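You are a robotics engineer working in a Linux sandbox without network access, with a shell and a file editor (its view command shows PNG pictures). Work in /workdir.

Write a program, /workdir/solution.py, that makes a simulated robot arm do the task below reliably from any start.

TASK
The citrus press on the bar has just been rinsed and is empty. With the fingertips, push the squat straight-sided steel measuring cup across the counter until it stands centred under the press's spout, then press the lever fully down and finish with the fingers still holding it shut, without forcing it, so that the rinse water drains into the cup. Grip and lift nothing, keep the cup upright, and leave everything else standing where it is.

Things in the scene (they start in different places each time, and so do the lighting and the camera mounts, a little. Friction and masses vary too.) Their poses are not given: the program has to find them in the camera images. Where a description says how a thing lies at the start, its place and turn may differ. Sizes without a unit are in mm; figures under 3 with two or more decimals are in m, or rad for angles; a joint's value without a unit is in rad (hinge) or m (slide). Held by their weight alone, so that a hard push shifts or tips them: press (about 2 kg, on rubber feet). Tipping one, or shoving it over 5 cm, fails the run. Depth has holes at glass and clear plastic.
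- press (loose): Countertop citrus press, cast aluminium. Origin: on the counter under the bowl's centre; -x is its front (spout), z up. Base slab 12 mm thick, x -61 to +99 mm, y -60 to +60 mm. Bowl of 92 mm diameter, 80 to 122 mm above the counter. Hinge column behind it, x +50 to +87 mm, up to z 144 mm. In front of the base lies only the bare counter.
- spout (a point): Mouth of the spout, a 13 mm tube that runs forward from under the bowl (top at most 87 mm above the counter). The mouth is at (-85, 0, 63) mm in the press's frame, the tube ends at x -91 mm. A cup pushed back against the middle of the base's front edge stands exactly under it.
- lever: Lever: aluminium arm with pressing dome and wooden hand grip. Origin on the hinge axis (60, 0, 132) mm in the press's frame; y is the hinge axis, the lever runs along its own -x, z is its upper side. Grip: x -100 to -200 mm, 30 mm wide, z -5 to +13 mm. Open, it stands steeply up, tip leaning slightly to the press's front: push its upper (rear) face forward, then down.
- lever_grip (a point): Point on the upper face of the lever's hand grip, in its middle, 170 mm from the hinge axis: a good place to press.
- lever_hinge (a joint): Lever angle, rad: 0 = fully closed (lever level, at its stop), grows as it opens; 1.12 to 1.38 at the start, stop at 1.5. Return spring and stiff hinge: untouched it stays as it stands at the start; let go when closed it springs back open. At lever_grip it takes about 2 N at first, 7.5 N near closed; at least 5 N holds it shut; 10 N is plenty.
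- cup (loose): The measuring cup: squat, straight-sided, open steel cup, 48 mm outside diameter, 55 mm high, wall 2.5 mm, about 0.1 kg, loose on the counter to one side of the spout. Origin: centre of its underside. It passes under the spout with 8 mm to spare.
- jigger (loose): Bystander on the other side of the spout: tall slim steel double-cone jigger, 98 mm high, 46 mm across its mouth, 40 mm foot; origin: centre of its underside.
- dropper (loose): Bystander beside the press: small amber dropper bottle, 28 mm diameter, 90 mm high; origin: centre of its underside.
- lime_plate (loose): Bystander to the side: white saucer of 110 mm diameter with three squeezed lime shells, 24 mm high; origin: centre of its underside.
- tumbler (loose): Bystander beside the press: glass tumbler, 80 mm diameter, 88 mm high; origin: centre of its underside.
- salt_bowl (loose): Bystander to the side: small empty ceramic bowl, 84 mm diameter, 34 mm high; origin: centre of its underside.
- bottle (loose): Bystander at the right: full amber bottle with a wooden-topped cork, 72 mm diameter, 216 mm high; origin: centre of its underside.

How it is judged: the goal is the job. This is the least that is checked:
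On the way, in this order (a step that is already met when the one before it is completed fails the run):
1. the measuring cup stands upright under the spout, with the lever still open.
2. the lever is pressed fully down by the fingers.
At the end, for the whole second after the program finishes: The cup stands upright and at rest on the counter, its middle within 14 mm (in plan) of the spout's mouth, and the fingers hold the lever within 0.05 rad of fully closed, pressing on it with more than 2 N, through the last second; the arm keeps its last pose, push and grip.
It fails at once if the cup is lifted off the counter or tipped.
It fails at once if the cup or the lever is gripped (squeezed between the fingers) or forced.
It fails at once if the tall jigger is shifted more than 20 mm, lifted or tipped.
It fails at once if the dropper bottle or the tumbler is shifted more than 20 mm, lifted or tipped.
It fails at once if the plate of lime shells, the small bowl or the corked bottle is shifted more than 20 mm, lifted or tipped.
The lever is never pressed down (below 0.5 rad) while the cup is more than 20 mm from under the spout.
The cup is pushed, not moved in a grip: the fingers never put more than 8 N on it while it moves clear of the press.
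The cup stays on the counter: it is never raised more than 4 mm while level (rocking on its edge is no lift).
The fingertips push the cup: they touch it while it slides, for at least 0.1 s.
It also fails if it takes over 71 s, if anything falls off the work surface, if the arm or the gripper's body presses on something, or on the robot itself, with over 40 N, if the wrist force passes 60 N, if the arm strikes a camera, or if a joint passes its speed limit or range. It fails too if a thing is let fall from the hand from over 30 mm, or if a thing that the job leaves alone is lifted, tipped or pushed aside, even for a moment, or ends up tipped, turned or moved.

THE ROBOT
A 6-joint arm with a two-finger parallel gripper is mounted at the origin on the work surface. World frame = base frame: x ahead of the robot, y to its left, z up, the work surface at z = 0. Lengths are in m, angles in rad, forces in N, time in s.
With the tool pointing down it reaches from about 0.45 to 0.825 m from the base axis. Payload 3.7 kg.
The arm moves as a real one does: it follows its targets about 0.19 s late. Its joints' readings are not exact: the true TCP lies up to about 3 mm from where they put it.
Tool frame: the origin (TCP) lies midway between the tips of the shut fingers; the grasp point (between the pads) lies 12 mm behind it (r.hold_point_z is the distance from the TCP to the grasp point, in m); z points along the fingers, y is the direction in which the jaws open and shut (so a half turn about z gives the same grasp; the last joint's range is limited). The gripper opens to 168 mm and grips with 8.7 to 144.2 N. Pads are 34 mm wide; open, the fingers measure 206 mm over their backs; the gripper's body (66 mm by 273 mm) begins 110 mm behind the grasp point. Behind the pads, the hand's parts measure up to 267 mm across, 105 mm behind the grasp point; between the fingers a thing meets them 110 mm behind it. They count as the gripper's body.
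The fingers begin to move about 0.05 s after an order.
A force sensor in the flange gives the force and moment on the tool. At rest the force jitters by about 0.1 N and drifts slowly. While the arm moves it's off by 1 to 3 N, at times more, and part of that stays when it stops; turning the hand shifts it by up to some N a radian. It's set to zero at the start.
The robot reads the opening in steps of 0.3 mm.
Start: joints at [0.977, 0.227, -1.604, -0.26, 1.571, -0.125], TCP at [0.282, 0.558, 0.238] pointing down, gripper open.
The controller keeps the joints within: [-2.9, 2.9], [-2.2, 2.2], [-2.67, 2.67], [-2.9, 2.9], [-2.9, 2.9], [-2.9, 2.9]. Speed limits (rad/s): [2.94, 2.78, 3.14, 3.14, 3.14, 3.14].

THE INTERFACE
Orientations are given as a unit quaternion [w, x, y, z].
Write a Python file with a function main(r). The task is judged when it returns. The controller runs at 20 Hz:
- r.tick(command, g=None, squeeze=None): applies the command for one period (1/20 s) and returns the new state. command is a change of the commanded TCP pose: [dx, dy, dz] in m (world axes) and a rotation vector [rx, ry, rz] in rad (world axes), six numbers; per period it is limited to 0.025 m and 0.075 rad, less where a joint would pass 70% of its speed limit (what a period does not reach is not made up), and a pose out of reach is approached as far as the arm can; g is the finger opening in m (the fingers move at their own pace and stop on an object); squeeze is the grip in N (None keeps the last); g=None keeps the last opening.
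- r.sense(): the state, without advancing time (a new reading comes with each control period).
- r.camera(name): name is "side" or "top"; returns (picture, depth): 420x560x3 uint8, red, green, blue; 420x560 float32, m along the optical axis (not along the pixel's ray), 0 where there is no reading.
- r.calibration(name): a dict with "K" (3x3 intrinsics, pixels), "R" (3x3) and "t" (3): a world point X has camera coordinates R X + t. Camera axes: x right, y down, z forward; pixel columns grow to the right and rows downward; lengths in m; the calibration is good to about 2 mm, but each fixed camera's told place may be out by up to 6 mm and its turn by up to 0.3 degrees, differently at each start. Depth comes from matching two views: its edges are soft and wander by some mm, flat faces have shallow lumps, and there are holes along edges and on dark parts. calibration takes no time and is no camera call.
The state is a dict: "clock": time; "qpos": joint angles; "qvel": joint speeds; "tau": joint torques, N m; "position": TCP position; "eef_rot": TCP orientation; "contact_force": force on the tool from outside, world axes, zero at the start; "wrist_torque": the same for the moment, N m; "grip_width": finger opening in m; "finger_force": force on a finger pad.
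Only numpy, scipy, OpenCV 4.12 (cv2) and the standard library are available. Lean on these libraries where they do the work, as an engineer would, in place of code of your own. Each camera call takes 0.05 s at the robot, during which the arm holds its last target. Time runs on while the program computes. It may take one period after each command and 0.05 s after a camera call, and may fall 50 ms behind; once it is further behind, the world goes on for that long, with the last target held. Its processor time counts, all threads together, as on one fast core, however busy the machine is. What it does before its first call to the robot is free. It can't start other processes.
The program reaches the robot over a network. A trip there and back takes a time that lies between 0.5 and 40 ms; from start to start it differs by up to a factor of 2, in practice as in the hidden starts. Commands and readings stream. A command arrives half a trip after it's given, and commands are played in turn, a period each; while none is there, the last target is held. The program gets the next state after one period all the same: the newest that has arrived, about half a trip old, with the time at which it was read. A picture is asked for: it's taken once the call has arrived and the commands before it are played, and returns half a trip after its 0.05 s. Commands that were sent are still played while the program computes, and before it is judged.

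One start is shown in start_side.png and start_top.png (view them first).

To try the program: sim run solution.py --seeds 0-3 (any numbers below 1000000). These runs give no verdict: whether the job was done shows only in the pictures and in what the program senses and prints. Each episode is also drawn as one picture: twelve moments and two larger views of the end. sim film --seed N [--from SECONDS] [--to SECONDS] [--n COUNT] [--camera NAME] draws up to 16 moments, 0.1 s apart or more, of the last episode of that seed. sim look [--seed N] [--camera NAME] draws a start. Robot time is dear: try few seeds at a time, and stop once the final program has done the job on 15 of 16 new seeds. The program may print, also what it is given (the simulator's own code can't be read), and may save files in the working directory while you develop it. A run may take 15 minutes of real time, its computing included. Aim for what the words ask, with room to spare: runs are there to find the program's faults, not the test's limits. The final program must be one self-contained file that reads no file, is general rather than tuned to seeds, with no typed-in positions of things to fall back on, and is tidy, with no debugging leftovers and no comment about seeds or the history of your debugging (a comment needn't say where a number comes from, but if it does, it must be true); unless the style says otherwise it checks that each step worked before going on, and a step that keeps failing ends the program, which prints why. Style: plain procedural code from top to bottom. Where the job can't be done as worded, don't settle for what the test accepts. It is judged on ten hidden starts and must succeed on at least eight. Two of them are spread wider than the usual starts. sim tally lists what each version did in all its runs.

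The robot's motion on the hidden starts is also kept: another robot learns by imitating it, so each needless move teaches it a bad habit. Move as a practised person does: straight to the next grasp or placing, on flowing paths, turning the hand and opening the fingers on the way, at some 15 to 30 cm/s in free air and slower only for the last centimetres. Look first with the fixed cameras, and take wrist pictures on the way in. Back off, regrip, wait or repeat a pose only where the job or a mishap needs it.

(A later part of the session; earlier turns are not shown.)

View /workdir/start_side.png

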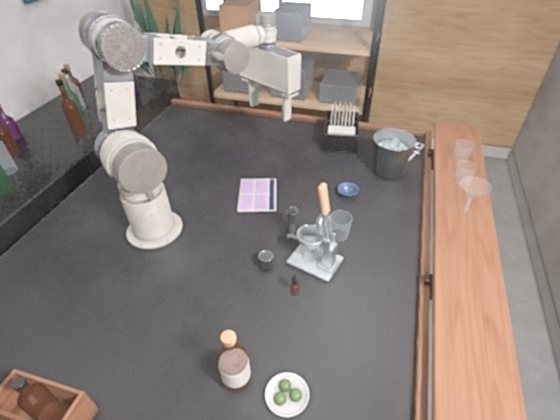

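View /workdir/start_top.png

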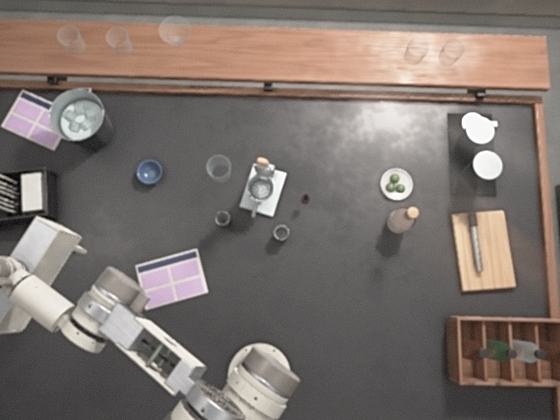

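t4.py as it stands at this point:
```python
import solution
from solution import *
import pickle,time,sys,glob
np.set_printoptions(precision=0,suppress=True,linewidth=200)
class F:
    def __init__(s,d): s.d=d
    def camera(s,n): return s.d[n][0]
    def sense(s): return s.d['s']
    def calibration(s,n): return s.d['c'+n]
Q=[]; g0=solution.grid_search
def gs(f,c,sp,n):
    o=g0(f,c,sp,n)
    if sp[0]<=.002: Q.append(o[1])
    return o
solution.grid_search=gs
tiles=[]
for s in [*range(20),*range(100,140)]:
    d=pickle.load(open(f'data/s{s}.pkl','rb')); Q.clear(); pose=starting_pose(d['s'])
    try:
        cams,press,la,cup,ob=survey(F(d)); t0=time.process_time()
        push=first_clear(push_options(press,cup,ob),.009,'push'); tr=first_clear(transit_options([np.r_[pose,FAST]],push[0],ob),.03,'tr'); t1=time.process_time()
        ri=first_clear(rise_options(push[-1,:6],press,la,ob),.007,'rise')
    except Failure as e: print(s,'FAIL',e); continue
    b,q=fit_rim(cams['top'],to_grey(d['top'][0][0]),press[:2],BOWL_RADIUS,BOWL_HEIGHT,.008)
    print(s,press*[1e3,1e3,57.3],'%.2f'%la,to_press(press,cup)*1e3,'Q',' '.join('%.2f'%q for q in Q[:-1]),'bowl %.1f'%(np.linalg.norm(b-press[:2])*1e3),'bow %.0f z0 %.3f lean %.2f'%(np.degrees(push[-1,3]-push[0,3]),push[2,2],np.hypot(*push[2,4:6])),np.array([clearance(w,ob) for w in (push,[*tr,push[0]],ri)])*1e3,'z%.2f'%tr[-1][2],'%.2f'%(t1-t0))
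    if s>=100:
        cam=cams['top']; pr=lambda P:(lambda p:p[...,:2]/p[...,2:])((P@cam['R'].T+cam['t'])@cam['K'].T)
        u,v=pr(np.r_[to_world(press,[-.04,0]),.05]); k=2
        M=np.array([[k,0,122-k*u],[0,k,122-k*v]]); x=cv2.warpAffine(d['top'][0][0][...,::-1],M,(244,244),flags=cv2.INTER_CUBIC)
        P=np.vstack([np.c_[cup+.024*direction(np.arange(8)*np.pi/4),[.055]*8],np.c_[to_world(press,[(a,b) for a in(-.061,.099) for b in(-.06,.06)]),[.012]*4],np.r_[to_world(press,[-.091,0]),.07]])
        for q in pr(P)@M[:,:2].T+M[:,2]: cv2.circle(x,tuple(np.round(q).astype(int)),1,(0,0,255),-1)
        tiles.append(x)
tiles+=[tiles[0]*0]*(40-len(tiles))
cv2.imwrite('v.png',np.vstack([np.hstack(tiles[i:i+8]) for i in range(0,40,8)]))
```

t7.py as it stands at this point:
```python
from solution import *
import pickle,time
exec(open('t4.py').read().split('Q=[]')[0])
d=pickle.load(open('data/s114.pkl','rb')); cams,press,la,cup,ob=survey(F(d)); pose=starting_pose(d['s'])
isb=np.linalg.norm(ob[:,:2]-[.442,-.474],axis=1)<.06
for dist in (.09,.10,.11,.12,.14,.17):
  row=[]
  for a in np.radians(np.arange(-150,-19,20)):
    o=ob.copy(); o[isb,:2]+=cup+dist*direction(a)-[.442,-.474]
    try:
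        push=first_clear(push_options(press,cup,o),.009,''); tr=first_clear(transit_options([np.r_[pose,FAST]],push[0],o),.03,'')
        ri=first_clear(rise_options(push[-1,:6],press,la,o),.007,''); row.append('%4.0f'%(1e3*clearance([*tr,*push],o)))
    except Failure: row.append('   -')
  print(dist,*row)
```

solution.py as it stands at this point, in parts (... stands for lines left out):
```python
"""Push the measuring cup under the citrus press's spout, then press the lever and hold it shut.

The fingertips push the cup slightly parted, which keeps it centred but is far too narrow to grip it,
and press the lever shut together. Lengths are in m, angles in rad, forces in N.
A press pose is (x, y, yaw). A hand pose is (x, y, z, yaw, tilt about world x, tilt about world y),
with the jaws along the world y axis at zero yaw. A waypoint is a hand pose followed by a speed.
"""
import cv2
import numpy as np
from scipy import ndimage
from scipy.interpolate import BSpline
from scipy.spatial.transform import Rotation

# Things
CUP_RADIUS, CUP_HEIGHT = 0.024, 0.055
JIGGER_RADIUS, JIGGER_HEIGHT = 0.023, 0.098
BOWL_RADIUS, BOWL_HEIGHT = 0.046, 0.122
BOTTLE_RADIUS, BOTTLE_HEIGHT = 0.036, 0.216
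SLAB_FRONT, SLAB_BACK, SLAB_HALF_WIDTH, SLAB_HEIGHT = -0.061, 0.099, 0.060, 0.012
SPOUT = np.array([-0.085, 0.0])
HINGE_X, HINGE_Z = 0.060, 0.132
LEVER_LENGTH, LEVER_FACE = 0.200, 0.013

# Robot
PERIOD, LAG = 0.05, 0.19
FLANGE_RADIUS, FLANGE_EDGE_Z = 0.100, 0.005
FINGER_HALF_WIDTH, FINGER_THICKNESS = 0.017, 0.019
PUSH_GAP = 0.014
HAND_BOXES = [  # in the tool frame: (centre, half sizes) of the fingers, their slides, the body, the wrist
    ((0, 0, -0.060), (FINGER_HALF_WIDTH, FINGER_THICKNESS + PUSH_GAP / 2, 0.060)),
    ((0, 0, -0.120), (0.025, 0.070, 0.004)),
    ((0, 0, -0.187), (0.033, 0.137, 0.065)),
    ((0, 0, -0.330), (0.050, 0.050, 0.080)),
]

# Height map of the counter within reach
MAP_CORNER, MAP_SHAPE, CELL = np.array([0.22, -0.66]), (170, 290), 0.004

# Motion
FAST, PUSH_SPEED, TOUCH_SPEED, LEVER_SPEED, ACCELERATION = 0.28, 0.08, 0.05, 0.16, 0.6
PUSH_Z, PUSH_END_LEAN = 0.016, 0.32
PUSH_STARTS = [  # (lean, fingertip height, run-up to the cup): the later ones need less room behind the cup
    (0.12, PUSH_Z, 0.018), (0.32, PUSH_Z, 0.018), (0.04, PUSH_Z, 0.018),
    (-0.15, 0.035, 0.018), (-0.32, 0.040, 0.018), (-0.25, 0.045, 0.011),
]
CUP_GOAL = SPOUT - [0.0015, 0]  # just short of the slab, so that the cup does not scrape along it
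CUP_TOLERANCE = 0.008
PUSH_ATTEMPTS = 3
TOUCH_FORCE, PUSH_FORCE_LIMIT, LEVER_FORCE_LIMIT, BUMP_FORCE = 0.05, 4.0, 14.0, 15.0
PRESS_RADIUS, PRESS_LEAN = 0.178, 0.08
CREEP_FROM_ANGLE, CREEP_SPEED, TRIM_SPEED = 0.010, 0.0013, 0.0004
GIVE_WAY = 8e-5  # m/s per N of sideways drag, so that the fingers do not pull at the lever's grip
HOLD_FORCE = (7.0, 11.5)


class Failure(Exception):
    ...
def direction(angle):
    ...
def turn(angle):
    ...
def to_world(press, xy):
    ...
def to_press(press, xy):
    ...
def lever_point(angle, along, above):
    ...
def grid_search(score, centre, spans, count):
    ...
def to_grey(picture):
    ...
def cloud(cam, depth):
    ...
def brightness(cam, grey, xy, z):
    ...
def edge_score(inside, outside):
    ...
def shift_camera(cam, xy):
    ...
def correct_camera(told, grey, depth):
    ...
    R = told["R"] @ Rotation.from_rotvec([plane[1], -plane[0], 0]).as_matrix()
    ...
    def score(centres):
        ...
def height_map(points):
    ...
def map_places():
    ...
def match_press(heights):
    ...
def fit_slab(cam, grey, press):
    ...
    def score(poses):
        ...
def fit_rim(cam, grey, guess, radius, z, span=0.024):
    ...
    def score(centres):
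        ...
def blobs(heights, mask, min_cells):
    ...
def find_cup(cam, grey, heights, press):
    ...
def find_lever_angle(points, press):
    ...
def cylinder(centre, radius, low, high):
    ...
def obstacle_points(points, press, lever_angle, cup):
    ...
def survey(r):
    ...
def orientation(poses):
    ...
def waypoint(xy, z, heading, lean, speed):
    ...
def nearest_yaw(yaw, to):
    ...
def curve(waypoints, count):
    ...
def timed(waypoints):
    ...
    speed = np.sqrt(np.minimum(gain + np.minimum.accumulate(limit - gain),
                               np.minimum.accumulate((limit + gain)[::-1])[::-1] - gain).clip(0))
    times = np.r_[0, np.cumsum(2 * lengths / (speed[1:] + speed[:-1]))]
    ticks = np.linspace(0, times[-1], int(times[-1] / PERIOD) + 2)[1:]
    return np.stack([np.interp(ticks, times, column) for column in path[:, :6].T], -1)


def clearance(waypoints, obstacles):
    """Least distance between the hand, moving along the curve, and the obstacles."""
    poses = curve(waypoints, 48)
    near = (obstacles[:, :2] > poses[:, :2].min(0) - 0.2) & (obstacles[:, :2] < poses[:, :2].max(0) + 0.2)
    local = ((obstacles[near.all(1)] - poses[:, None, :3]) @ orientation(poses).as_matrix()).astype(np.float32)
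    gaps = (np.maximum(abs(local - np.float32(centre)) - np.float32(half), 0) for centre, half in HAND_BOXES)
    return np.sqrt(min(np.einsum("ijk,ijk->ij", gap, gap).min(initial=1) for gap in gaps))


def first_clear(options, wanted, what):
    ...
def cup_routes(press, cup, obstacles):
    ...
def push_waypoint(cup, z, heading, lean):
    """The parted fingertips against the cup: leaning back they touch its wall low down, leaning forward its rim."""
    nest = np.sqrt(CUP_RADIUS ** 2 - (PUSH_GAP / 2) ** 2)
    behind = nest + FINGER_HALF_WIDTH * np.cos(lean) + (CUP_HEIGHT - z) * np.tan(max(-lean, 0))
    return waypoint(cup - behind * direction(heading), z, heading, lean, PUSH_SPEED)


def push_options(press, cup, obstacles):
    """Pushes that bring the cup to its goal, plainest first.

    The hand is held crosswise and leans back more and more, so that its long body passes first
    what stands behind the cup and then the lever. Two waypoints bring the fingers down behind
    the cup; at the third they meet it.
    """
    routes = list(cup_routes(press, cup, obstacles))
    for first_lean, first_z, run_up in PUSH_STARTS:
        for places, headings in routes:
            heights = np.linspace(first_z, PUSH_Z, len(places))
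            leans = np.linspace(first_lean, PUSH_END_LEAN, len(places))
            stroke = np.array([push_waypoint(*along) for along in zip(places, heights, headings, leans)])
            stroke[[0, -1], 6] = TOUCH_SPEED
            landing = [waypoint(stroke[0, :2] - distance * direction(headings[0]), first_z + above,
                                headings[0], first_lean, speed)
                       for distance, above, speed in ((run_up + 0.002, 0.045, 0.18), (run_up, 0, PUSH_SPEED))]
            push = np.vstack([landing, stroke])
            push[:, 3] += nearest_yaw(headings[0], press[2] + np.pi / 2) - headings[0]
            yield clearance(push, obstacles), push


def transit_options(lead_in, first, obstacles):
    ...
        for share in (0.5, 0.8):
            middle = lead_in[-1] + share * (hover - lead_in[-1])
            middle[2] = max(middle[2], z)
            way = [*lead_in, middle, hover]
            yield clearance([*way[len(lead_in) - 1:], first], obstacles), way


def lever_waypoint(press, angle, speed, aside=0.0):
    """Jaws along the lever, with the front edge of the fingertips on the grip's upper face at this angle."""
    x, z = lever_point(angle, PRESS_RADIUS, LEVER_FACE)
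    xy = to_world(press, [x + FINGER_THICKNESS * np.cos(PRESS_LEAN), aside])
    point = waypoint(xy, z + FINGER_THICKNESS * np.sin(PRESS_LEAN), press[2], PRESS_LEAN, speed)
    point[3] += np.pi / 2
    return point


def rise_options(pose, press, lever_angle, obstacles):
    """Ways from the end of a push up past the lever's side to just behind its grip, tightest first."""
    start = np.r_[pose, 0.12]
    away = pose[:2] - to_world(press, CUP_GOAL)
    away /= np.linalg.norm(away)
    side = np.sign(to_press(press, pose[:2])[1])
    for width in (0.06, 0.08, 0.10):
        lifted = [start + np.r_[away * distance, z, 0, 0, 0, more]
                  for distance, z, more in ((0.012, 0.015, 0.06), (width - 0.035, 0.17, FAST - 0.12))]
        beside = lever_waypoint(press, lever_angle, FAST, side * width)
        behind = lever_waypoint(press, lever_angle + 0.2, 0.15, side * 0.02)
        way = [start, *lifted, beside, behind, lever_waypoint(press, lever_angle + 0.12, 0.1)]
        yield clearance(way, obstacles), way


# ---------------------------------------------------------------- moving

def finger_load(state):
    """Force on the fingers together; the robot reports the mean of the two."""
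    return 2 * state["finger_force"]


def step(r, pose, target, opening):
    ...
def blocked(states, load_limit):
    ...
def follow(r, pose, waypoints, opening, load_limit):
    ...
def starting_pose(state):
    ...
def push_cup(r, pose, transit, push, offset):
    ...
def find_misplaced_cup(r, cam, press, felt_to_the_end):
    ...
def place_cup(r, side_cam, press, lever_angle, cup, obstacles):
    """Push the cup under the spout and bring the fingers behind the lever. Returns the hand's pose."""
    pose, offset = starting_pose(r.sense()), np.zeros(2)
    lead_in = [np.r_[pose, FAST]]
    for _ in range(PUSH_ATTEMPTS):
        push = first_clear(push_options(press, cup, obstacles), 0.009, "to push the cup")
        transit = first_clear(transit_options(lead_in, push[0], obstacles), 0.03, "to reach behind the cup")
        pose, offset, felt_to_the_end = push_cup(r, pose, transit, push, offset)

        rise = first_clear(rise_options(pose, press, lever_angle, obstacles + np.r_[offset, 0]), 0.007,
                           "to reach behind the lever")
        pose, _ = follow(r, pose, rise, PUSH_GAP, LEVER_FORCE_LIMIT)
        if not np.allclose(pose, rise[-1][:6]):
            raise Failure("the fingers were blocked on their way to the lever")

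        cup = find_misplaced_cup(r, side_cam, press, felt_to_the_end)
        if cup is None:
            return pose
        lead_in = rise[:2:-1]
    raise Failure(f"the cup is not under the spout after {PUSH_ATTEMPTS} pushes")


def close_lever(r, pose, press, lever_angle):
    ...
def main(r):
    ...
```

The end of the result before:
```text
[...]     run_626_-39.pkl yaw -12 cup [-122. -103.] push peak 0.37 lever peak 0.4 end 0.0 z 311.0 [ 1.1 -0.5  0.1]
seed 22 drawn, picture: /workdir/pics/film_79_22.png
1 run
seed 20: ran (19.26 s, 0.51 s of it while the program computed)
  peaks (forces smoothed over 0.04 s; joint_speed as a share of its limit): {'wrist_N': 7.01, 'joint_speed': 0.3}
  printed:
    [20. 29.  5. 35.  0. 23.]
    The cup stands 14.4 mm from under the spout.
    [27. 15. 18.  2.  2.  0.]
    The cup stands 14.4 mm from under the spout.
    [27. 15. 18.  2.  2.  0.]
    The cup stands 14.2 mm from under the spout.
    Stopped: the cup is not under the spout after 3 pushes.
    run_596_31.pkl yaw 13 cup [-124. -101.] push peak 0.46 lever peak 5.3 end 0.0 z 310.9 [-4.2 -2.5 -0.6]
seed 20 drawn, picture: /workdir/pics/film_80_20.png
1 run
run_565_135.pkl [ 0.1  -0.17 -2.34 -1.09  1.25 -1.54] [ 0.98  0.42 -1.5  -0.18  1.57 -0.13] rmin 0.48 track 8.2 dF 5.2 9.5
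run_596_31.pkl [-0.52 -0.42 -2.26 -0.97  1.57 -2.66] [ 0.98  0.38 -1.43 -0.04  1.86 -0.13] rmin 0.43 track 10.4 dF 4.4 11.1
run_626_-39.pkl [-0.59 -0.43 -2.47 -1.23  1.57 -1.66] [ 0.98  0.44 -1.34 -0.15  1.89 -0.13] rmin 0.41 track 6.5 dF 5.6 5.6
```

```bash
cd /workdir; cat > t9.py <<'E'
import pickle,glob,numpy as np
from scipy.optimize import least_squares
from scipy.spatial.transform import Rotation
S=[x[2] for n in glob.glob('old/run_*.pkl') for x in pickle.load(open(n,'rb'))['log'][::4]]
q=np.array([s['qpos'] for s in S]); p=np.array([s['position'] for s in S]); A=Rotation.from_quat([s['eef_rot'] for s in S],scalar_first=True).as_matrix()
def ik(x):
    d1,a2,a3,d4,d5,d6=x
    w=p-d6*A[:,:,2]; q1=np.arctan2(w[:,1],w[:,0])-np.arcsin(d4/np.hypot(w[:,0],w[:,1]))
    n=np.c_[-np.sin(q1),np.cos(q1),0*q1]; a=np.cross(A[:,:,2],n); a/=np.linalg.norm(a,axis=1)[:,None]
    D=np.linalg.norm(w-d5*a-d4*n-[0,0,d1],axis=1)
    q3=-np.arccos(np.clip((D*D-a2*a2-a3*a3)/(2*a2*a3),-1,1))
    q6=np.arctan2(-(A[:,:,1]*a).sum(1),(A[:,:,0]*a).sum(1))
    return q1,q3,q6
f=lambda x:np.r_[ik(x)[0]-q[:,0],ik(x)[1]-q[:,2]]
r=least_squares(f,[.25,.4,.35,.078,.2,.35]); print(r.x.round(4),abs(r.fun).max(),abs(ik(r.x)[2]-q[:,5]).max(),ik(r.x)[2][:3],q[:3,5])
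E
python3 t9.py; sim film --seed 20 --from 9.5 --to 13 --n 12
```

```text
[0.3096 0.3257 0.3346 0.078  0.2302 0.3134] 3.1086244689504383e-15 6.661338147750939e-16 [-0.12509952 -0.1376281  -0.19335774] [-0.12509952 -0.1376281  -0.19335774]
picture: /workdir/pics/part_1_20.png
```

View /workdir/pics/part_1_20.png

```bash
cd /workdir; python3 - <<'E'
s=open('solution.py').read()
s=s.replace('''FLANGE_RADIUS, FLANGE_EDGE_Z =''','''SHOULDER_Z, UPPER_ARM, FOREARM, ARM_OFFSET, WRIST_LINK, HAND_LENGTH = 0.3096, 0.3257, 0.3346, 0.078, 0.2302, 0.3134
ELBOW_RANGE, LAST_JOINT_LIMIT = (0.2, 2.60), 2.8  # a little inside the controller's limits
FLANGE_RADIUS, FLANGE_EDGE_Z =''')
s=s.replace('''def clearance(waypoints, obstacles):
    """Least distance between the hand, moving along the curve, and the obstacles."""
    poses = curve(waypoints, 48)
''','''def reachable(poses):
    """Whether the elbow and the last joint, the two that run out of range, can follow these poses."""
    x_axis, y_axis, z_axis = np.moveaxis(orientation(poses).as_matrix(), -1, 0)
    wrist = poses[:, :3] - HAND_LENGTH * z_axis
    swing = np.arctan2(wrist[:, 1], wrist[:, 0]) - np.arcsin(ARM_OFFSET / np.hypot(*wrist[:, :2].T).clip(ARM_OFFSET))
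    across = np.c_[direction(swing + np.pi / 2), np.zeros(len(poses))]
    link = np.cross(z_axis, across)
    link /= np.linalg.norm(link, axis=1, keepdims=True)
    span = np.linalg.norm(wrist - WRIST_LINK * link - ARM_OFFSET * across - [0, 0, SHOULDER_Z], axis=1)
    elbow = np.arccos(np.clip((span ** 2 - UPPER_ARM ** 2 - FOREARM ** 2) / (2 * UPPER_ARM * FOREARM), -1, 1))
    last = np.unwrap(np.arctan2(-(y_axis * link).sum(1), (x_axis * link).sum(1)))
    return ELBOW_RANGE[0] < elbow.min() and elbow.max() < ELBOW_RANGE[1] and abs(last).max() < LAST_JOINT_LIMIT


def clearance(waypoints, obstacles):
    """Least distance between the hand, moving along the curve, and the obstacles; zero if out of reach."""
    poses = curve(waypoints, 48)
    if not reachable(poses):
        return 0.0
''')
a=s.index("def push_options"); b=s.index("def lever_waypoint")
s=s[:a]+'''def push_options(pose, press, cup, obstacles):
    """Pushes that bring the cup to its goal, plainest first.

    The hand is held crosswise and leans back more and more, so that its long body passes first
    what stands behind the cup and then the lever. Two waypoints bring the fingers down behind
    the cup; at the third they meet it.
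    """
    routes = list(cup_routes(press, cup, obstacles))
    for (first_lean, first_z, run_up), (places, headings), last_lean in product(PUSH_STARTS, routes, PUSH_END_LEANS):
        heights = np.linspace(first_z, PUSH_Z, len(places))
        leans = np.linspace(first_lean, last_lean, len(places))
        stroke = np.array([push_waypoint(*along) for along in zip(places, heights, headings, leans)])
        stroke[[0, -1], 6] = TOUCH_SPEED
        landing = [waypoint(stroke[0, :2] - distance * direction(headings[0]), first_z + above,
                            headings[0], first_lean, speed)
                   for distance, above, speed in ((run_up + 0.002, 0.045, 0.18), (run_up, 0, PUSH_SPEED))]
        push = np.vstack([landing, stroke])
        push[:, 3] += nearest_yaw(push[0, 3], pose[3]) - push[0, 3]
        if not reachable(push):
            push[:, 3] += nearest_yaw(push[0, 3], np.arctan2(cup[1], cup[0])) - push[0, 3]
        yield clearance(push, obstacles), push


def transit_options(pose, first, obstacles):
    """Ways from the present pose to above the first waypoint of a push, lowest first."""
    start = np.r_[pose, FAST]
    for z, share in product((0.12, 0.17, 0.22, 0.27, 0.32, ABOVE_LEVER_Z), (0.5, 0.8)):
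        hover = np.r_[first[:2], z, first[3:6], FAST]
        middle = start + share * (hover - start)
        middle[2] = max(middle[2], z)
        yield clearance([start, middle, hover, first], obstacles), [start, middle, hover]


'''+s[b:]
s=s.replace("import cv2\n","from itertools import product\n\nimport cv2\n",1)
s=s.replace("PUSH_Z, PUSH_END_LEAN = 0.016, 0.32","PUSH_Z, ABOVE_LEVER_Z = 0.016, 0.38\nPUSH_END_LEANS = (0.32, 0.18, 0.06)")
s=s.replace("def lever_waypoint(press, angle, speed, aside=0.0):","def lever_waypoint(pose, press, angle, speed, aside=0.0):").replace("    point[3] += np.pi / 2\n","    point[3] = nearest_yaw(press[2] + np.pi / 2, pose[3])\n").replace("lever_waypoint(press,","lever_waypoint(pose, press,")
s=s.replace('''    lead_in = [np.r_[pose, FAST]]
    for _ in range(PUSH_ATTEMPTS):
        push = first_clear(push_options(press, cup''','''    for attempt in range(PUSH_ATTEMPTS):
        if attempt > 0:
            over_lever = np.r_[pose[:2], ABOVE_LEVER_Z, pose[3:], FAST]
            pose, _ = follow(r, pose, np.linspace(np.r_[pose, FAST], over_lever, 3), PUSH_GAP, LEVER_FORCE_LIMIT)
        push = first_clear(push_options(pose, press, cup''').replace("transit_options(lead_in, push","transit_options(pose, push").replace("        lead_in = rise[:2:-1]\n","")
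s=s.replace('''    arc = [lever_waypoint(pose, press, angle, LEVER_SPEED) for angle in np.linspace(lever_angle + 0.12, CREEP_FROM_ANGLE, 20)]
''','''    arc = [lever_waypoint(pose, press, angle, LEVER_SPEED)
           for angle in np.linspace(lever_angle + BEHIND_LEVER, CREEP_FROM_ANGLE, 20)]
''').replace('''lever_angle + 0.2, 0.15, side * 0.02)''','''lever_angle + BEHIND_LEVER + 0.08, 0.15, side * 0.02)''').replace("lever_angle + 0.12, 0.1)]","lever_angle + BEHIND_LEVER, 0.1)]").replace("PRESS_RADIUS, PRESS_LEAN = 0.178, 0.08","PRESS_RADIUS, PRESS_LEAN, BEHIND_LEVER = 0.178, 0.08, 0.12")
open('solution.py','w').write(s)
E
sed -i 's/push_options(press/push_options(pose,press/; s/transit_options(\[np.r_\[pose,FAST\]\]/transit_options(pose/' t4.py t7.py
sed -i "s/lean %.2f'%(np.degrees(push\[-1,3\]-push\[0,3\]),push\[2,2\],np.hypot(\*push\[2,4:6\]))/lean %.2f %.2f yaw %.0f'%(np.degrees(push[-1,3]-push[0,3]),push[2,2],np.hypot(*push[2,4:6]),np.hypot(*push[-1,4:6]),np.degrees(push[0,3]))/" t4.py
OMP_NUM_THREADS=1 python3 t4.py | sed 's/Q .*bowl//' | grep -v "bow -\?0 z0 0.016 lean 0.12 0.32"; python3 t7.py
cat > t10.py <<'E'
from solution import *
import pickle
exec(open('t4.py').read().split('Q=[]')[0])
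for s in (0,3,8,12,14,114):
  d=pickle.load(open(f'data/s{s}.pkl','rb')); cams,press,la,cup,ob=survey(F(d)); pose=starting_pose(d['s']); row=[]
  pose=lever_waypoint(pose,press,la+.12,0)[:6]; pose[2]=ABOVE_LEVER_Z
  for e in [(0,.012),(0,-.012),(-.012,0),(-.008,.008),(-.008,-.008),(-.02,.04),(-.02,-.04)]:
    c=to_world(press,SPOUT+e)
    try:
        push=first_clear(push_options(pose,press,c,ob),.009,'P'); tr=first_clear(transit_options(pose,push[0],ob),.03,'T')
        ri=first_clear(rise_options(push[-1,:6],press,la,ob),.007,'R'); row.append('%3.0f/%2.0f'%(1e3*clearance([*tr,*push],ob),1e3*clearance(ri,ob)))
    except Failure as f: row.append('     '+str(f)[-1])
  print(s,to_press(press,cup).round(2),*row)
E
python3 t10.py
```

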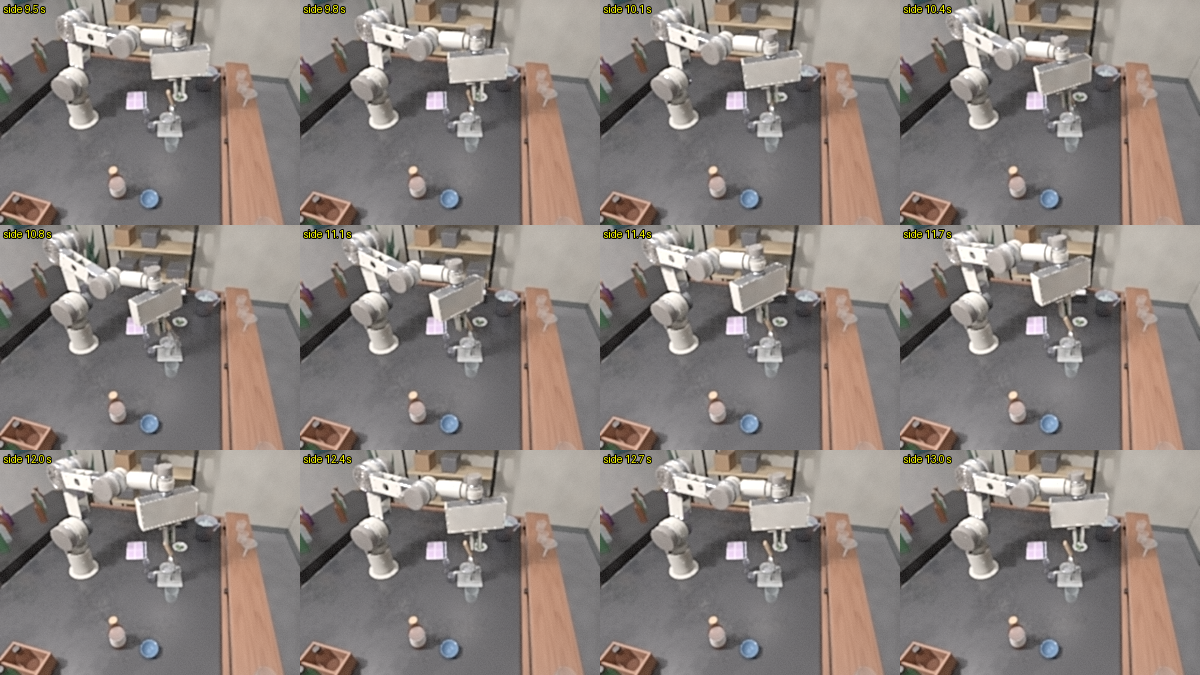

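```text
0 [604. -43. -26.] 1.37 [-107.  108.]  1.4 bow 33 z0 0.016 lean 0.12 0.32 yaw 58 [17. 97. 14.] z0.12 0.02
8 [508. 240.  35.] 1.35 [-126.   99.]  3.7 bow 33 z0 0.016 lean 0.12 0.06 yaw 130 [ 17. 107.  14.] z0.12 0.01
12 [571.  30.  -8.] 1.23 [-110. -129.]  2.0 bow -33 z0 0.016 lean 0.12 0.18 yaw 88 [15. 31. 14.] z0.22 0.03
13 [669.  62. -34.] 1.19 [-106.  109.]  0.4 bow 33 z0 0.016 lean 0.12 0.32 yaw 50 [17. 96. 14.] z0.12 0.01
18 [601. 104. -11.] 1.40 [-135. -118.]  1.7 bow -33 z0 0.016 lean 0.12 0.18 yaw 74 [21. 85. 14.] z0.12 0.01
107 FAIL there is no room rise
114 [ 530. -207.    9.] 1.32 [-138. -120.]  2.6 bow 0 z0 0.045 lean 0.25 0.32 yaw 76 [15. 15. 14.] z0.27 0.47
119 FAIL there is no room rise
120 [ 590. -190.  -17.] 1.30 [-117. -129.]  1.6 bow -62 z0 0.016 lean 0.12 0.32 yaw 91 [18. 28. 14.] z0.12 0.11
121 [576. -34.  18.] 1.27 [-114.   99.]  2.0 bow 33 z0 0.016 lean 0.12 0.18 yaw 106 [18. 98. 14.] z0.12 0.01
122 [ 621. -192.  -10.] 1.34 [-109. -129.]  0.6 bow -33 z0 0.016 lean 0.12 0.32 yaw 87 [16. 36. 14.] z0.12 0.03
123 [576. -46. -22.] 1.19 [-111.  126.]  0.9 bow 33 z0 0.016 lean 0.12 0.32 yaw 63 [ 17. 116.  14.] z0.12 0.02
129 [ 634. -134.    8.] 1.33 [-112.  124.]  2.8 bow 33 z0 0.016 lean 0.12 0.32 yaw 93 [ 17. 107.  14.] z0.12 0.02
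131 [610. -33.  -9.] 1.19 [-104.  125.]  0.4 bow 33 z0 0.016 lean 0.12 0.32 yaw 72 [ 16. 107.  14.] z0.12 0.02
0.09    -    -    -    -    -    -    -
0.1    -    -    -    -    -    -    -
0.11    -    -    -    -    -    -    -
0.12    5    7   10    7    8   10    -
0.14   15   15   15   15   12   10    6
0.17   13   14   15   15   14   17   10
0 [-0.  0.]      P      P      R  22/14      P  16/14      P
3 [-0.  0.]      P      P  31/ 9  22/14  14/14  16/14      P
8 [-0.  0.]      P      P  18/14  18/14  22/14  17/14   7/ 7
12 [-0. -0.]      P      P  18/14  18/14  18/14      P  16/14
14 [-0. -0.]      P      P      R      R  22/14      P  16/14
114 [-0. -0.]      P      P      T      R  22/14      P  16/14
```

```bash
cd /workdir; python3 - <<'E'
s=open('solution.py').read()
s=s.replace("PUSH_Z, ABOVE_LEVER_Z = 0.016, 0.38","PUSH_Z, ABOVE_LEVER_Z = 0.023, 0.38")
s=s.replace('''def clearance(waypoints, obstacles):
    """Least distance between the hand, moving along the curve, and the obstacles; zero if out of reach."""
    poses = curve(waypoints, 48)
    if not reachable(poses):''','''def clearance(waypoints, obstacles, joint_margin=0.03):
    """Least distance between the hand, moving along the curve, and the obstacles; zero if out of reach."""
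    poses = curve(waypoints, 48)
    if not reachable(poses, joint_margin):''')
s=s.replace("def reachable(poses):","def reachable(poses, margin):").replace("    return ELBOW_RANGE[0] < elbow.min() and elbow.max() < ELBOW_RANGE[1] and abs(last).max() < LAST_JOINT_LIMIT","    return margin < elbow.min() and elbow.max() < ELBOW_LIMIT - margin and abs(last).max() < LAST_JOINT_LIMIT - margin")
s=s.replace("ELBOW_RANGE, LAST_JOINT_LIMIT = (0.2, 2.60), 2.8  # a little inside the controller's limits","ELBOW_LIMIT, LAST_JOINT_LIMIT = 2.67, 2.9")
s=s.replace("if not reachable(push):","if not reachable(push, PUSH_JOINT_MARGIN):").replace("        yield clearance(push, obstacles), push","        yield clearance(push, obstacles, PUSH_JOINT_MARGIN), push")
s=s.replace("PUSH_END_LEANS = (0.32, 0.18, 0.06)\n","PUSH_END_LEANS = (0.32, 0.18, 0.06)\nPUSH_JOINT_MARGIN = 0.08  # leaves the joints room for backing off afterwards\n")
a=s.index("def rise_options"); b=s.index("# ---------------------------------------------------------------- moving")
s=s[:a]+'''def rise_options(pose, press, lever_angle, obstacles):
    """Ways from the end of a push up past the lever's side to just behind its grip, tightest first."""
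    away = pose[:2] - to_world(press, CUP_GOAL)
    away /= np.linalg.norm(away)
    side = np.sign(to_press(press, pose[:2])[1])
    for width, lean_kept in product((0.06, 0.08, 0.10), (1.0, 0.4)):
        way = [np.r_[pose, 0.12],
               np.r_[pose[:2] + away * 0.012, pose[2] + 0.015, pose[3], pose[4:] * (3 + lean_kept) / 4, 0.18],
               np.r_[pose[:2] + away * (width - 0.035), pose[2] + 0.17, pose[3], pose[4:] * lean_kept, FAST],
               lever_waypoint(pose, press, lever_angle, FAST, side * width),
               lever_waypoint(pose, press, lever_angle + BEHIND_LEVER + 0.08, 0.15, side * 0.02),
               lever_waypoint(pose, press, lever_angle + BEHIND_LEVER, 0.1)]
        yield clearance(way, obstacles), way


'''+s[b:]
s=s.replace('0.009, "to push the cup"','0.011, "to push the cup"').replace('obstacles + np.r_[offset, 0]), 0.007,','obstacles + np.r_[offset, 0]), 0.01,')
open('solution.py','w').write(s)
E
sed -i 's/,\.009,/,.011,/; s/,\.007,/,.01,/' t4.py t7.py t10.py
OMP_NUM_THREADS=1 python3 t4.py | sed 's/Q .*bowl//' ; python3 t7.py; python3 t10.py
```

```text
0 [604. -43. -26.] 1.37 [-107.  108.]  1.4 bow -0 z0 0.023 lean 0.12 0.32 yaw 75 [ 12. 115.  12.] z0.12 0.01
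1 [620.  -1.  15.] 1.22 [-139.  -96.]  0.9 bow 0 z0 0.023 lean 0.12 0.32 yaw 76 [22. 32. 14.] z0.12 0.01
2 [644.  34.  -9.] 1.29 [-118. -105.]  1.4 bow -0 z0 0.023 lean 0.12 0.32 yaw 65 [16. 74. 14.] z0.12 0.01
3 [639. -11.  23.] 1.15 [-125.  101.]  0.0 bow 0 z0 0.023 lean 0.12 0.32 yaw 134 [ 18. 121.  14.] z0.12 0.01
4 [649. -66. -14.] 1.31 [-125.  119.]  1.3 bow -0 z0 0.023 lean 0.12 0.32 yaw 94 [ 17. 133.  14.] z0.12 0.01
5 [563. 120.  -5.] 1.14 [-125.   98.]  0.6 bow 0 z0 0.023 lean 0.12 0.32 yaw 107 [ 19. 118.  14.] z0.12 0.01
6 [568.  31.  -1.] 1.40 [-134. -129.]  2.4 bow -0 z0 0.023 lean 0.12 0.32 yaw 68 [18. 82. 14.] z0.12 0.01
7 [551.  48.   2.] 1.18 [-126. -117.]  1.6 bow -0 z0 0.023 lean 0.12 0.32 yaw 73 [17. 38. 14.] z0.22 0.02
8 [508. 240.  35.] 1.35 [-126.   99.]  3.7 bow 33 z0 0.023 lean 0.04 0.06 yaw 130 [ 17. 103.  14.] z0.12 0.03
9 [586. -80.  13.] 1.31 [-126. -107.]  2.0 bow 0 z0 0.023 lean 0.12 0.32 yaw 83 [18. 71. 14.] z0.27 0.03
10 [ 615. -159.  -24.] 1.31 [-135.  113.]  0.6 bow 0 z0 0.023 lean 0.12 0.32 yaw 89 [ 19. 135.  14.] z0.12 0.01
11 [539. -38. -24.] 1.21 [-108.   79.]  0.0 bow 0 z0 0.023 lean 0.12 0.32 yaw 81 [15. 95. 14.] z0.12 0.01
12 [571.  30.  -8.] 1.23 [-110. -129.]  2.0 bow 0 z0 0.023 lean 0.12 0.32 yaw 72 [11. 35. 11.] z0.12 0.01
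13 [669.  62. -34.] 1.19 [-106.  109.]  0.4 bow 0 z0 0.023 lean 0.12 0.32 yaw 66 [ 11. 115.  11.] z0.12 0.01
14 [ 575. -108.   20.] 1.28 [-119.  -95.]  1.4 bow -0 z0 0.023 lean 0.12 0.32 yaw 91 [18. 63. 14.] z0.27 0.04
15 [603.  67. -23.] 1.29 [-137.  112.]  1.8 bow -0 z0 0.023 lean 0.12 0.32 yaw 91 [ 20. 133.  14.] z0.12 0.01
16 [525.  36.   5.] 1.30 [-112. -121.]  0.9 bow -0 z0 0.023 lean 0.12 0.32 yaw 83 [13. 70. 13.] z0.27 0.03
17 [613. -51.  -1.] 1.20 [-139. -119.]  0.0 bow 0 z0 0.023 lean 0.12 0.32 yaw 65 [20. 45. 14.] z0.12 0.01
18 [601. 104. -11.] 1.40 [-135. -118.]  1.7 bow -33 z0 0.023 lean 0.12 0.18 yaw 74 [21. 85. 14.] z0.12 0.01
19 [627.  -9. -27.] 1.23 [-109.  -89.]  1.2 bow -0 z0 0.023 lean 0.12 0.32 yaw 49 [14. 77. 14.] z0.12 0.01
100 [612.  35.  -1.] 1.38 [-134.  -86.]  0.6 bow 0 z0 0.023 lean 0.12 0.32 yaw 60 [22. 89. 14.] z0.12 0.01
101 [625. -49. -16.] 1.21 [-133.  -94.]  0.6 bow -0 z0 0.023 lean 0.12 0.32 yaw 48 [21. 90. 14.] z0.12 0.01
102 [646. -33. -11.] 1.32 [-131. -124.]  1.6 bow 0 z0 0.023 lean 0.12 0.32 yaw 60 [ 18. 100.  14.] z0.12 0.01
103 [567.  21.  23.] 1.36 [-124. -109.]  0.6 bow 0 z0 0.023 lean 0.12 0.32 yaw 94 [17. 63. 14.] z0.27 0.02
104 [556. -73. -37.] 1.26 [-114.  116.]  0.6 bow 0 z0 0.023 lean 0.12 0.32 yaw 66 [ 14. 111.  14.] z0.12 0.01
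105 [571.  58.  -1.] 1.21 [-133.  123.]  1.8 bow -0 z0 0.023 lean 0.12 0.32 yaw 109 [18. 78. 14.] z0.12 0.01
106 [663. -58.  15.] 1.35 [-139. -101.]  1.3 bow -0 z0 0.023 lean 0.12 0.32 yaw 77 [21. 61. 14.] z0.12 0.01
107 [559. -61.   2.] 1.29 [-135.   97.]  2.5 bow 0 z0 0.035 lean 0.15 0.18 yaw 119 [ 19. 114.  14.] z0.12 0.04
108 [560. -26.  -6.] 1.18 [-140.  101.]  2.3 bow -0 z0 0.023 lean 0.12 0.32 yaw 112 [ 21. 132.  14.] z0.12 0.01
109 [585. -32.  -3.] 1.30 [-105.  -86.]  0.0 bow 0 z0 0.023 lean 0.12 0.32 yaw 74 [13. 32. 13.] z0.22 0.02
110 [610.  71.  26.] 1.20 [-110.   79.]  0.8 bow 0 z0 0.023 lean 0.12 0.32 yaw 133 [16. 96. 14.] z0.12 0.01
111 [603. -15.  -1.] 1.34 [-134. -115.]  0.9 bow -0 z0 0.023 lean 0.12 0.32 yaw 66 [19. 78. 14.] z0.12 0.01
112 [531. 176. -14.] 1.15 [-125.  119.]  1.6 bow 0 z0 0.023 lean 0.12 0.32 yaw 93 [ 17. 133.  14.] z0.12 0.01
113 [ 563. -175.  -14.] 1.29 [-113. -108.]  1.1 bow 0 z0 0.023 lean 0.12 0.32 yaw 62 [14. 53. 14.] z0.12 0.01
114 [ 530. -207.    9.] 1.32 [-138. -120.]  2.6 bow 0 z0 0.045 lean 0.25 0.32 yaw 76 [15. 15. 14.] z0.27 0.42
115 [616.  64.   3.] 1.14 [-138.  110.]  3.2 bow 0 z0 0.023 lean 0.12 0.32 yaw 118 [ 20. 136.  14.] z0.12 0.01
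116 [615.  10.   8.] 1.27 [-119.   92.]  0.9 bow 0 z0 0.023 lean 0.12 0.32 yaw 118 [ 18. 110.  14.] z0.12 0.01
117 [596. -32. -20.] 1.26 [-120.  -91.]  0.6 bow -0 z0 0.023 lean 0.12 0.32 yaw 49 [18. 82. 14.] z0.12 0.01
118 [552. 204.   3.] 1.27 [-138.  112.]  1.3 bow -0 z0 0.023 lean 0.12 0.32 yaw 118 [20. 95. 14.] z0.12 0.01
119 [586.   5. -19.] 1.33 [-106. -125.]  0.9 bow -33 z0 0.023 lean 0.12 0.18 yaw 79 [19. 48. 14.] z0.12 0.01
120 [ 590. -190.  -17.] 1.30 [-117. -129.]  1.6 bow -62 z0 0.023 lean 0.12 0.32 yaw 91 [19. 29. 14.] z0.12 0.09
121 [576. -34.  18.] 1.27 [-114.   99.]  2.0 bow 33 z0 0.023 lean 0.12 0.06 yaw 106 [17. 98. 14.] z0.12 0.01
122 [ 621. -192.  -10.] 1.34 [-109. -129.]  0.6 bow -0 z0 0.023 lean 0.12 0.32 yaw 70 [11. 40. 11.] z0.12 0.01
123 [576. -46. -22.] 1.19 [-111.  126.]  0.9 bow 0 z0 0.023 lean 0.12 0.32 yaw 79 [ 12. 131.  12.] z0.12 0.01
124 [644.  43.  27.] 1.28 [-128. -116.]  1.1 bow -0 z0 0.023 lean 0.12 0.32 yaw 97 [18. 66. 14.] z0.27 0.03
125 [ 606. -100.  -14.] 1.18 [-136. -102.]  1.2 bow 0 z0 0.023 lean 0.12 0.32 yaw 50 [21. 82. 14.] z0.12 0.01
126 [622.  36.  25.] 1.16 [-136.  -95.]  1.1 bow 0 z0 0.023 lean 0.12 0.32 yaw 87 [21. 72. 14.] z0.27 0.03
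127 [615. -59.   5.] 1.20 [-121.  129.]  3.2 bow 0 z0 0.023 lean 0.12 0.32 yaw 110 [ 15. 109.  14.] z0.12 0.01
128 [562. -98.  -7.] 1.17 [-119.  125.]  2.5 bow 0 z0 0.023 lean 0.12 0.32 yaw 97 [ 15. 134.  14.] z0.12 0.01
129 [ 634. -134.    8.] 1.33 [-112.  124.]  2.8 bow 0 z0 0.023 lean 0.12 0.32 yaw 110 [ 13. 103.  13.] z0.12 0.01
130 [ 624. -184.    7.] 1.34 [-140. -111.]  1.1 bow 0 z0 0.023 lean 0.12 0.32 yaw 71 [21. 59. 14.] z0.12 0.01
131 [610. -33.  -9.] 1.19 [-104.  125.]  0.4 bow 33 z0 0.023 lean 0.12 0.32 yaw 72 [ 20. 106.  14.] z0.12 0.01
132 [656.  34.  22.] 1.34 [-130.  -85.]  1.7 bow 0 z0 0.023 lean 0.12 0.32 yaw 85 [21. 38. 14.] z0.12 0.01
133 [595. -66. -20.] 1.31 [-119.  -96.]  1.6 bow 0 z0 0.023 lean 0.12 0.32 yaw 52 [17. 86. 14.] z0.12 0.01
134 [556.  30.   1.] 1.22 [-112.  118.]  1.1 bow 0 z0 0.023 lean 0.12 0.32 yaw 103 [ 13. 125.  13.] z0.12 0.01
135 [533. -22.  28.] 1.19 [-119. -105.]  0.6 bow 0 z0 0.023 lean 0.12 0.32 yaw 101 [16. 43. 14.] z0.27 0.03
136 [ 541. -155.    8.] 1.35 [-111. -106.]  0.8 bow 0 z0 0.023 lean 0.12 0.32 yaw 85 [14. 56. 14.] z0.27 0.03
137 [ 544. -114.  -13.] 1.28 [-125.  -93.]  2.6 bow 0 z0 0.023 lean 0.12 0.32 yaw 54 [19. 66. 14.] z0.12 0.01
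138 [611.  44.  29.] 1.33 [-119. -113.]  0.8 bow 0 z0 0.023 lean 0.12 0.32 yaw 103 [16. 60. 14.] z0.27 0.03
139 [564. 115.   7.] 1.34 [-138.  117.]  1.7 bow 0 z0 0.023 lean 0.12 0.32 yaw 120 [ 20. 131.  14.] z0.12 0.01
0.09    -    -    -    -    -    -    -
0.1    -    -    -    -    -    -    -
0.11    -    -    -    -    -    -    -
0.12    5    7   10    7    8   10    -
0.14   16   16   17   15   12   14    8
0.17   13   15   19   17   14   18   15
0 [-0.  0.]      P      P  28/12  25/14      P  20/14      P
3 [-0.  0.]      P      P  28/15  25/14  16/14  20/14      P
8 [-0.  0.]      P      P      T  18/14  23/14  17/14   8/10
12 [-0. -0.]      P      P  19/14  19/14  18/14      P  20/14
14 [-0. -0.]      P      P  25/11  18/14  25/14      P  20/14
114 [-0. -0.]      P      P  25/11  15/14  25/14      P  20/14
```

```bash
cd /workdir; python3 - <<'E'
s=open('solution.py').read()
s=s.replace("PUSH_END_LEANS = (0.32, 0.18, 0.06)\n","""PUSH_ENDS = [  # (last lean, outward roll all the way): the roll unfolds the elbow close to the robot
    (0.32, 0.0), (0.32, 0.15), (0.18, 0.0), (0.18, 0.15), (0.06, 0.0), (0.45, 0.0),
]
""")
s=s.replace("(0.12, PUSH_Z, 0.018), (0.32, PUSH_Z, 0.018), (0.04, PUSH_Z, 0.018),","(0.12, PUSH_Z, 0.018), (0.04, PUSH_Z, 0.018), (0.45, PUSH_Z, 0.018),")
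s=s.replace('''    routes = list(cup_routes(press, cup, obstacles))
    for (first_lean, first_z, run_up), (places, headings), last_lean in product(PUSH_STARTS, routes, PUSH_END_LEANS):
''','''    for start, route, end in product(PUSH_STARTS, cup_routes(press, cup, obstacles), PUSH_ENDS):
        (first_lean, first_z, run_up), (places, headings), (last_lean, roll) = start, route, end
''')
s=s.replace('''        push = np.vstack([landing, stroke])
''','''        push = np.vstack([landing, stroke])
        outward = np.sign(cup @ direction(headings[0] - np.pi / 2))
        push[:, 4:6] += outward * roll * direction(push[:, 3])
''')
open('solution.py','w').write(s)
E
OMP_NUM_THREADS=1 python3 t4.py | sed 's/Q .*bowl//' | grep -v "bow -\?0 z0 0.023 lean 0.12 0.32"; python3 t7.py; python3 t10.py
cat > t11.py <<'E'
from solution import *
import pickle
exec(open('t4.py').read().split('Q=[]')[0])
for s in (3,8,11,16,18,107,108,135,137,13,106):
  d=pickle.load(open(f'data/s{s}.pkl','rb')); cams,press0,la,cup0,ob0=survey(F(d)); pose=starting_pose(d['s']); row=[]
  for dx in (-.06,-.04,-.02,.05,.1):
    press=press0+[dx,0,0]; c=cup0+[dx,0]; ob=ob0+[dx,0,0]
    try:
        push=first_clear(push_options(pose,press,c,ob),.011,'P'); tr=first_clear(transit_options(pose,push[0],ob),.03,'T')
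        ri=first_clear(rise_options(push[-1,:6],press,la,ob),.01,'R')
        arc=np.array([lever_waypoint(ri[-1],press,a,0) for a in np.linspace(la,0,9)])
        row.append('%3.0f/%2.0f%s'%(1e3*clearance([*tr,*push],ob),1e3*clearance(ri,ob),' ' if reachable(arc,.03) else '!'))
    except Failure as f: row.append('     '+str(f)[-1]+' ')
  print(s,press0.round(2),np.hypot(*cup0).round(2),*row)
E
python3 t11.py
```

```text
8 [508. 240.  35.] 1.35 [-126.   99.]  3.7 bow 0 z0 0.023 lean 0.19 0.35 yaw 147 [ 16. 118.  14.] z0.12 0.01
18 [601. 104. -11.] 1.40 [-135. -118.]  1.7 bow -0 z0 0.023 lean 0.19 0.35 yaw 57 [16. 96. 14.] z0.12 0.01
107 [559. -61.   2.] 1.29 [-135.   97.]  2.5 bow 0 z0 0.023 lean 0.19 0.35 yaw 119 [ 18. 123.  14.] z0.12 0.01
114 [ 530. -207.    9.] 1.32 [-138. -120.]  2.6 bow 0 z0 0.045 lean 0.25 0.32 yaw 76 [15. 15. 14.] z0.27 0.75
119 [586.   5. -19.] 1.33 [-106. -125.]  0.9 bow -33 z0 0.023 lean 0.19 0.35 yaw 79 [18. 31. 14.] z0.17 0.03
120 [ 590. -190.  -17.] 1.30 [-117. -129.]  1.6 bow -62 z0 0.023 lean 0.12 0.32 yaw 91 [19. 29. 14.] z0.12 0.14
121 [576. -34.  18.] 1.27 [-114.   99.]  2.0 bow 0 z0 0.023 lean 0.19 0.35 yaw 123 [ 13. 107.  13.] z0.12 0.01
131 [610. -33.  -9.] 1.19 [-104.  125.]  0.4 bow 33 z0 0.023 lean 0.12 0.32 yaw 72 [ 20. 106.  14.] z0.12 0.03
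0.09    -    -    -    -    -    -    -
0.1    -    -    -    -    -    -    -
0.11    -    -    -    -    -    -    -
0.12    5   10   10    7    8   10    -
0.14   16   16   17   15   12   14    8
0.17   13   15   19   17   14   18   15
0 [-0.  0.]      P      P  28/12  25/14      P  20/14      P
3 [-0.  0.]      P      P  28/15  25/14  16/14  20/14      P
8 [-0.  0.]      P      P      T  23/14  23/14  17/14   8/10
12 [-0. -0.]      P      P  19/14  19/14  23/14   4/ 4  20/14
14 [-0. -0.]      P      P  28/12  18/14  25/14      P  20/14
114 [-0. -0.]      P      P      T  15/14  25/14      P  20/14
3 [ 1. -0.  0.] 0.49  16/14   16/14   16/14   18/14   18/14 
8 [1. 0. 1.] 0.43  16/14   16/14   16/14   19/14   19/14 
11 [ 1. -0. -0.] 0.48  15/14   15/14   15/14   15/14   15/14 
16 [1. 0. 0.] 0.43  11/11   18/14   13/13   13/13   13/13 
18 [ 1.  0. -0.] 0.45  16/14   21/14   16/14   19/14   19/14 
107 [ 1. -0.  0.] 0.42  10/10   17/14   18/14   21/14   21/14 
108 [ 1. -0. -0.] 0.44  19/14   19/14   19/14   21/14   21/14 
135 [ 1. -0.  0.] 0.51  16/14   16/14   16/14   16/14   16/14 
137 [ 1. -0. -0.] 0.44  16/14   16/14   16/14   19/14   19/14 
13 [ 1.  0. -1.] 0.68  11/11   11/11   11/11   11/11   11/11 
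106 [ 1. -0.  0.] 0.59  21/14   21/14   21/14   21/14       R
```

```bash
cd /workdir; python3 - <<'E'
s=open('solution.py').read()
s=s.replace('''        heights = np.linspace(first_z, PUSH_Z, len(places))
        leans = np.linspace(first_lean, last_lean, len(places))
''','''        leans = np.linspace(first_lean, last_lean, len(places))
        heights = np.linspace(first_z, PUSH_Z, len(places)) + FINGER_HALF_WIDTH * np.sin(abs(leans))
''').replace("first_z + above,","heights[0] + above,")
s=s.replace("PUSH_Z, ABOVE_LEVER_Z = 0.023, 0.38","PUSH_Z, ABOVE_LEVER_Z = 0.019, 0.38  # heights of the fingertips")
s=s.replace("(-0.15, 0.035, 0.018), (-0.32, 0.040, 0.018), (-0.25, 0.045, 0.011)","(-0.15, 0.032, 0.018), (-0.32, 0.035, 0.018), (-0.25, 0.038, 0.011)")
open('solution.py','w').write(s)
E
OMP_NUM_THREADS=1 python3 t4.py | sed 's/Q .*bowl//' | grep -v "bow -\?0 z0 0.021 lean 0.12 0.32"; python3 t7.py; python3 t10.py
cat > t12.py <<'E'
from solution import *
import pickle
exec(open('t4.py').read().split('Q=[]')[0])
d=pickle.load(open(f'data/s3.pkl','rb')); cams,press,la,cup,ob=survey(F(d)); pose=starting_pose(d['s'])
for e in ((0,.012),(-.003,.012)):
  c=to_world(press,SPOUT+e); print(len(list(cup_routes(press,c,ob))),np.round([o[0]*1e3 for o in push_options(pose,press,c,ob)]).astype(int))
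E
python3 t12.py
```

```text
8 [508. 240.  35.] 1.35 [-126.   99.]  3.7 bow 0 z0 0.021 lean 0.19 0.35 yaw 147 [ 17. 117.  14.] z0.12 0.01
18 [601. 104. -11.] 1.40 [-135. -118.]  1.7 bow -0 z0 0.021 lean 0.19 0.35 yaw 57 [17. 96. 14.] z0.12 0.01
107 [559. -61.   2.] 1.29 [-135.   97.]  2.5 bow 0 z0 0.021 lean 0.19 0.35 yaw 119 [ 19. 121.  14.] z0.12 0.01
114 [ 530. -207.    9.] 1.32 [-138. -120.]  2.6 bow 0 z0 0.042 lean 0.25 0.32 yaw 76 [15. 15. 14.] z0.27 0.83
119 [586.   5. -19.] 1.33 [-106. -125.]  0.9 bow -0 z0 0.021 lean 0.12 0.45 yaw 62 [11. 74. 11.] z0.12 0.02
120 [ 590. -190.  -17.] 1.30 [-117. -129.]  1.6 bow -62 z0 0.021 lean 0.12 0.32 yaw 91 [19. 29. 14.] z0.12 0.15
121 [576. -34.  18.] 1.27 [-114.   99.]  2.0 bow 0 z0 0.021 lean 0.19 0.35 yaw 123 [ 14. 105.  14.] z0.12 0.01
131 [610. -33.  -9.] 1.19 [-104.  125.]  0.4 bow 33 z0 0.021 lean 0.12 0.32 yaw 72 [ 21. 106.  14.] z0.12 0.03
0.09    -    -    -    -    -    -    -
0.1    -    -    -    -    -    -    -
0.11    -    -    -    -    -    -    -
0.12    5   10   10    7    8   10    -
0.14   16   16   17   15   12   14    6
0.17   13   14   20   17   14   18   15
0 [-0.  0.]   7/ 7      P  28/12  24/14      P  21/14      P
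3 [-0.  0.]   7/ 7   7/ 7  28/15  24/14  15/14  21/14      P
8 [-0.  0.]   7/ 7   7/ 7      T  24/14  23/14  18/14   8/10
12 [-0. -0.]   7/ 7   7/ 7  19/14  18/14  24/14   7/ 7  21/14
14 [-0. -0.]      P   7/ 7  28/12  17/14  24/14      P  21/14
114 [-0. -0.]      P   7/ 7      T  15/14  24/14      P  21/14
4 [0 0 0 0 0 0 0 0 0 0 0 0 0 0 0 0 0 0 0 0 0 0 0 0 0 0 0 0 0 0 0 0 0 0 0 0 0 0 0 0 0 0 0 0 0 0 0 0 0 0 0 0 0 7 0 0 0 0 0 0 0 0 0 0 0 0 0 0 0 0 0 0 0 0 0 0 0 0 0 0 0 0 0 0 0 0 0 0 0 0 0 0 0 0 0 0 0 0 0
 0 0 0 0 0 0 0 0 0 0 0 0 0 0 0 0 0 0 0 0 0 0 0 0 0 0 0 0 0 0 0 0 0 0 0 0 0 0 0 0 0 0 0 0 0]
6 [ 9  8  3  4  0  9  0  0  0  0  0  5  0  0  0  0  0  0  0  0  0  0  0  0  0  0  0  0  0  0  0  0  0  0  0  0  0  0  0  0  0  0  0  0  0  0  0  5  0  0  0  0  0  0  0  0  0  0  0  0  0  0  0  0  0  0
  0  0  0  0  0  0 10  8  3  4  0 10  0  0  0  0  0  5  7  4  7  4  7  7  0  0  0  0  0  0  0  0  0  0  0  0  0  0  0  0  0  0  0  0  0  0  0  0  0  0  0  0  0  0  0  0  0  0  0  0  0  0  0  0  0  0
  0  0  0  0  0  0  0  0  0  0  0  0  0  0  0  0  0  0  0  0  0  0  0  0  0  0  0  0  0  0  0  0  0  0  0  0  0  0  0  0  0  0  0  0  0  0  0  0  0  0  0  0  0  0  0  0  0  0  0  0  0  0  0  0  0  0
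  0  0  0  0  0  0  0  0  0  0  0  0  0  0  0  0  0  0]
```

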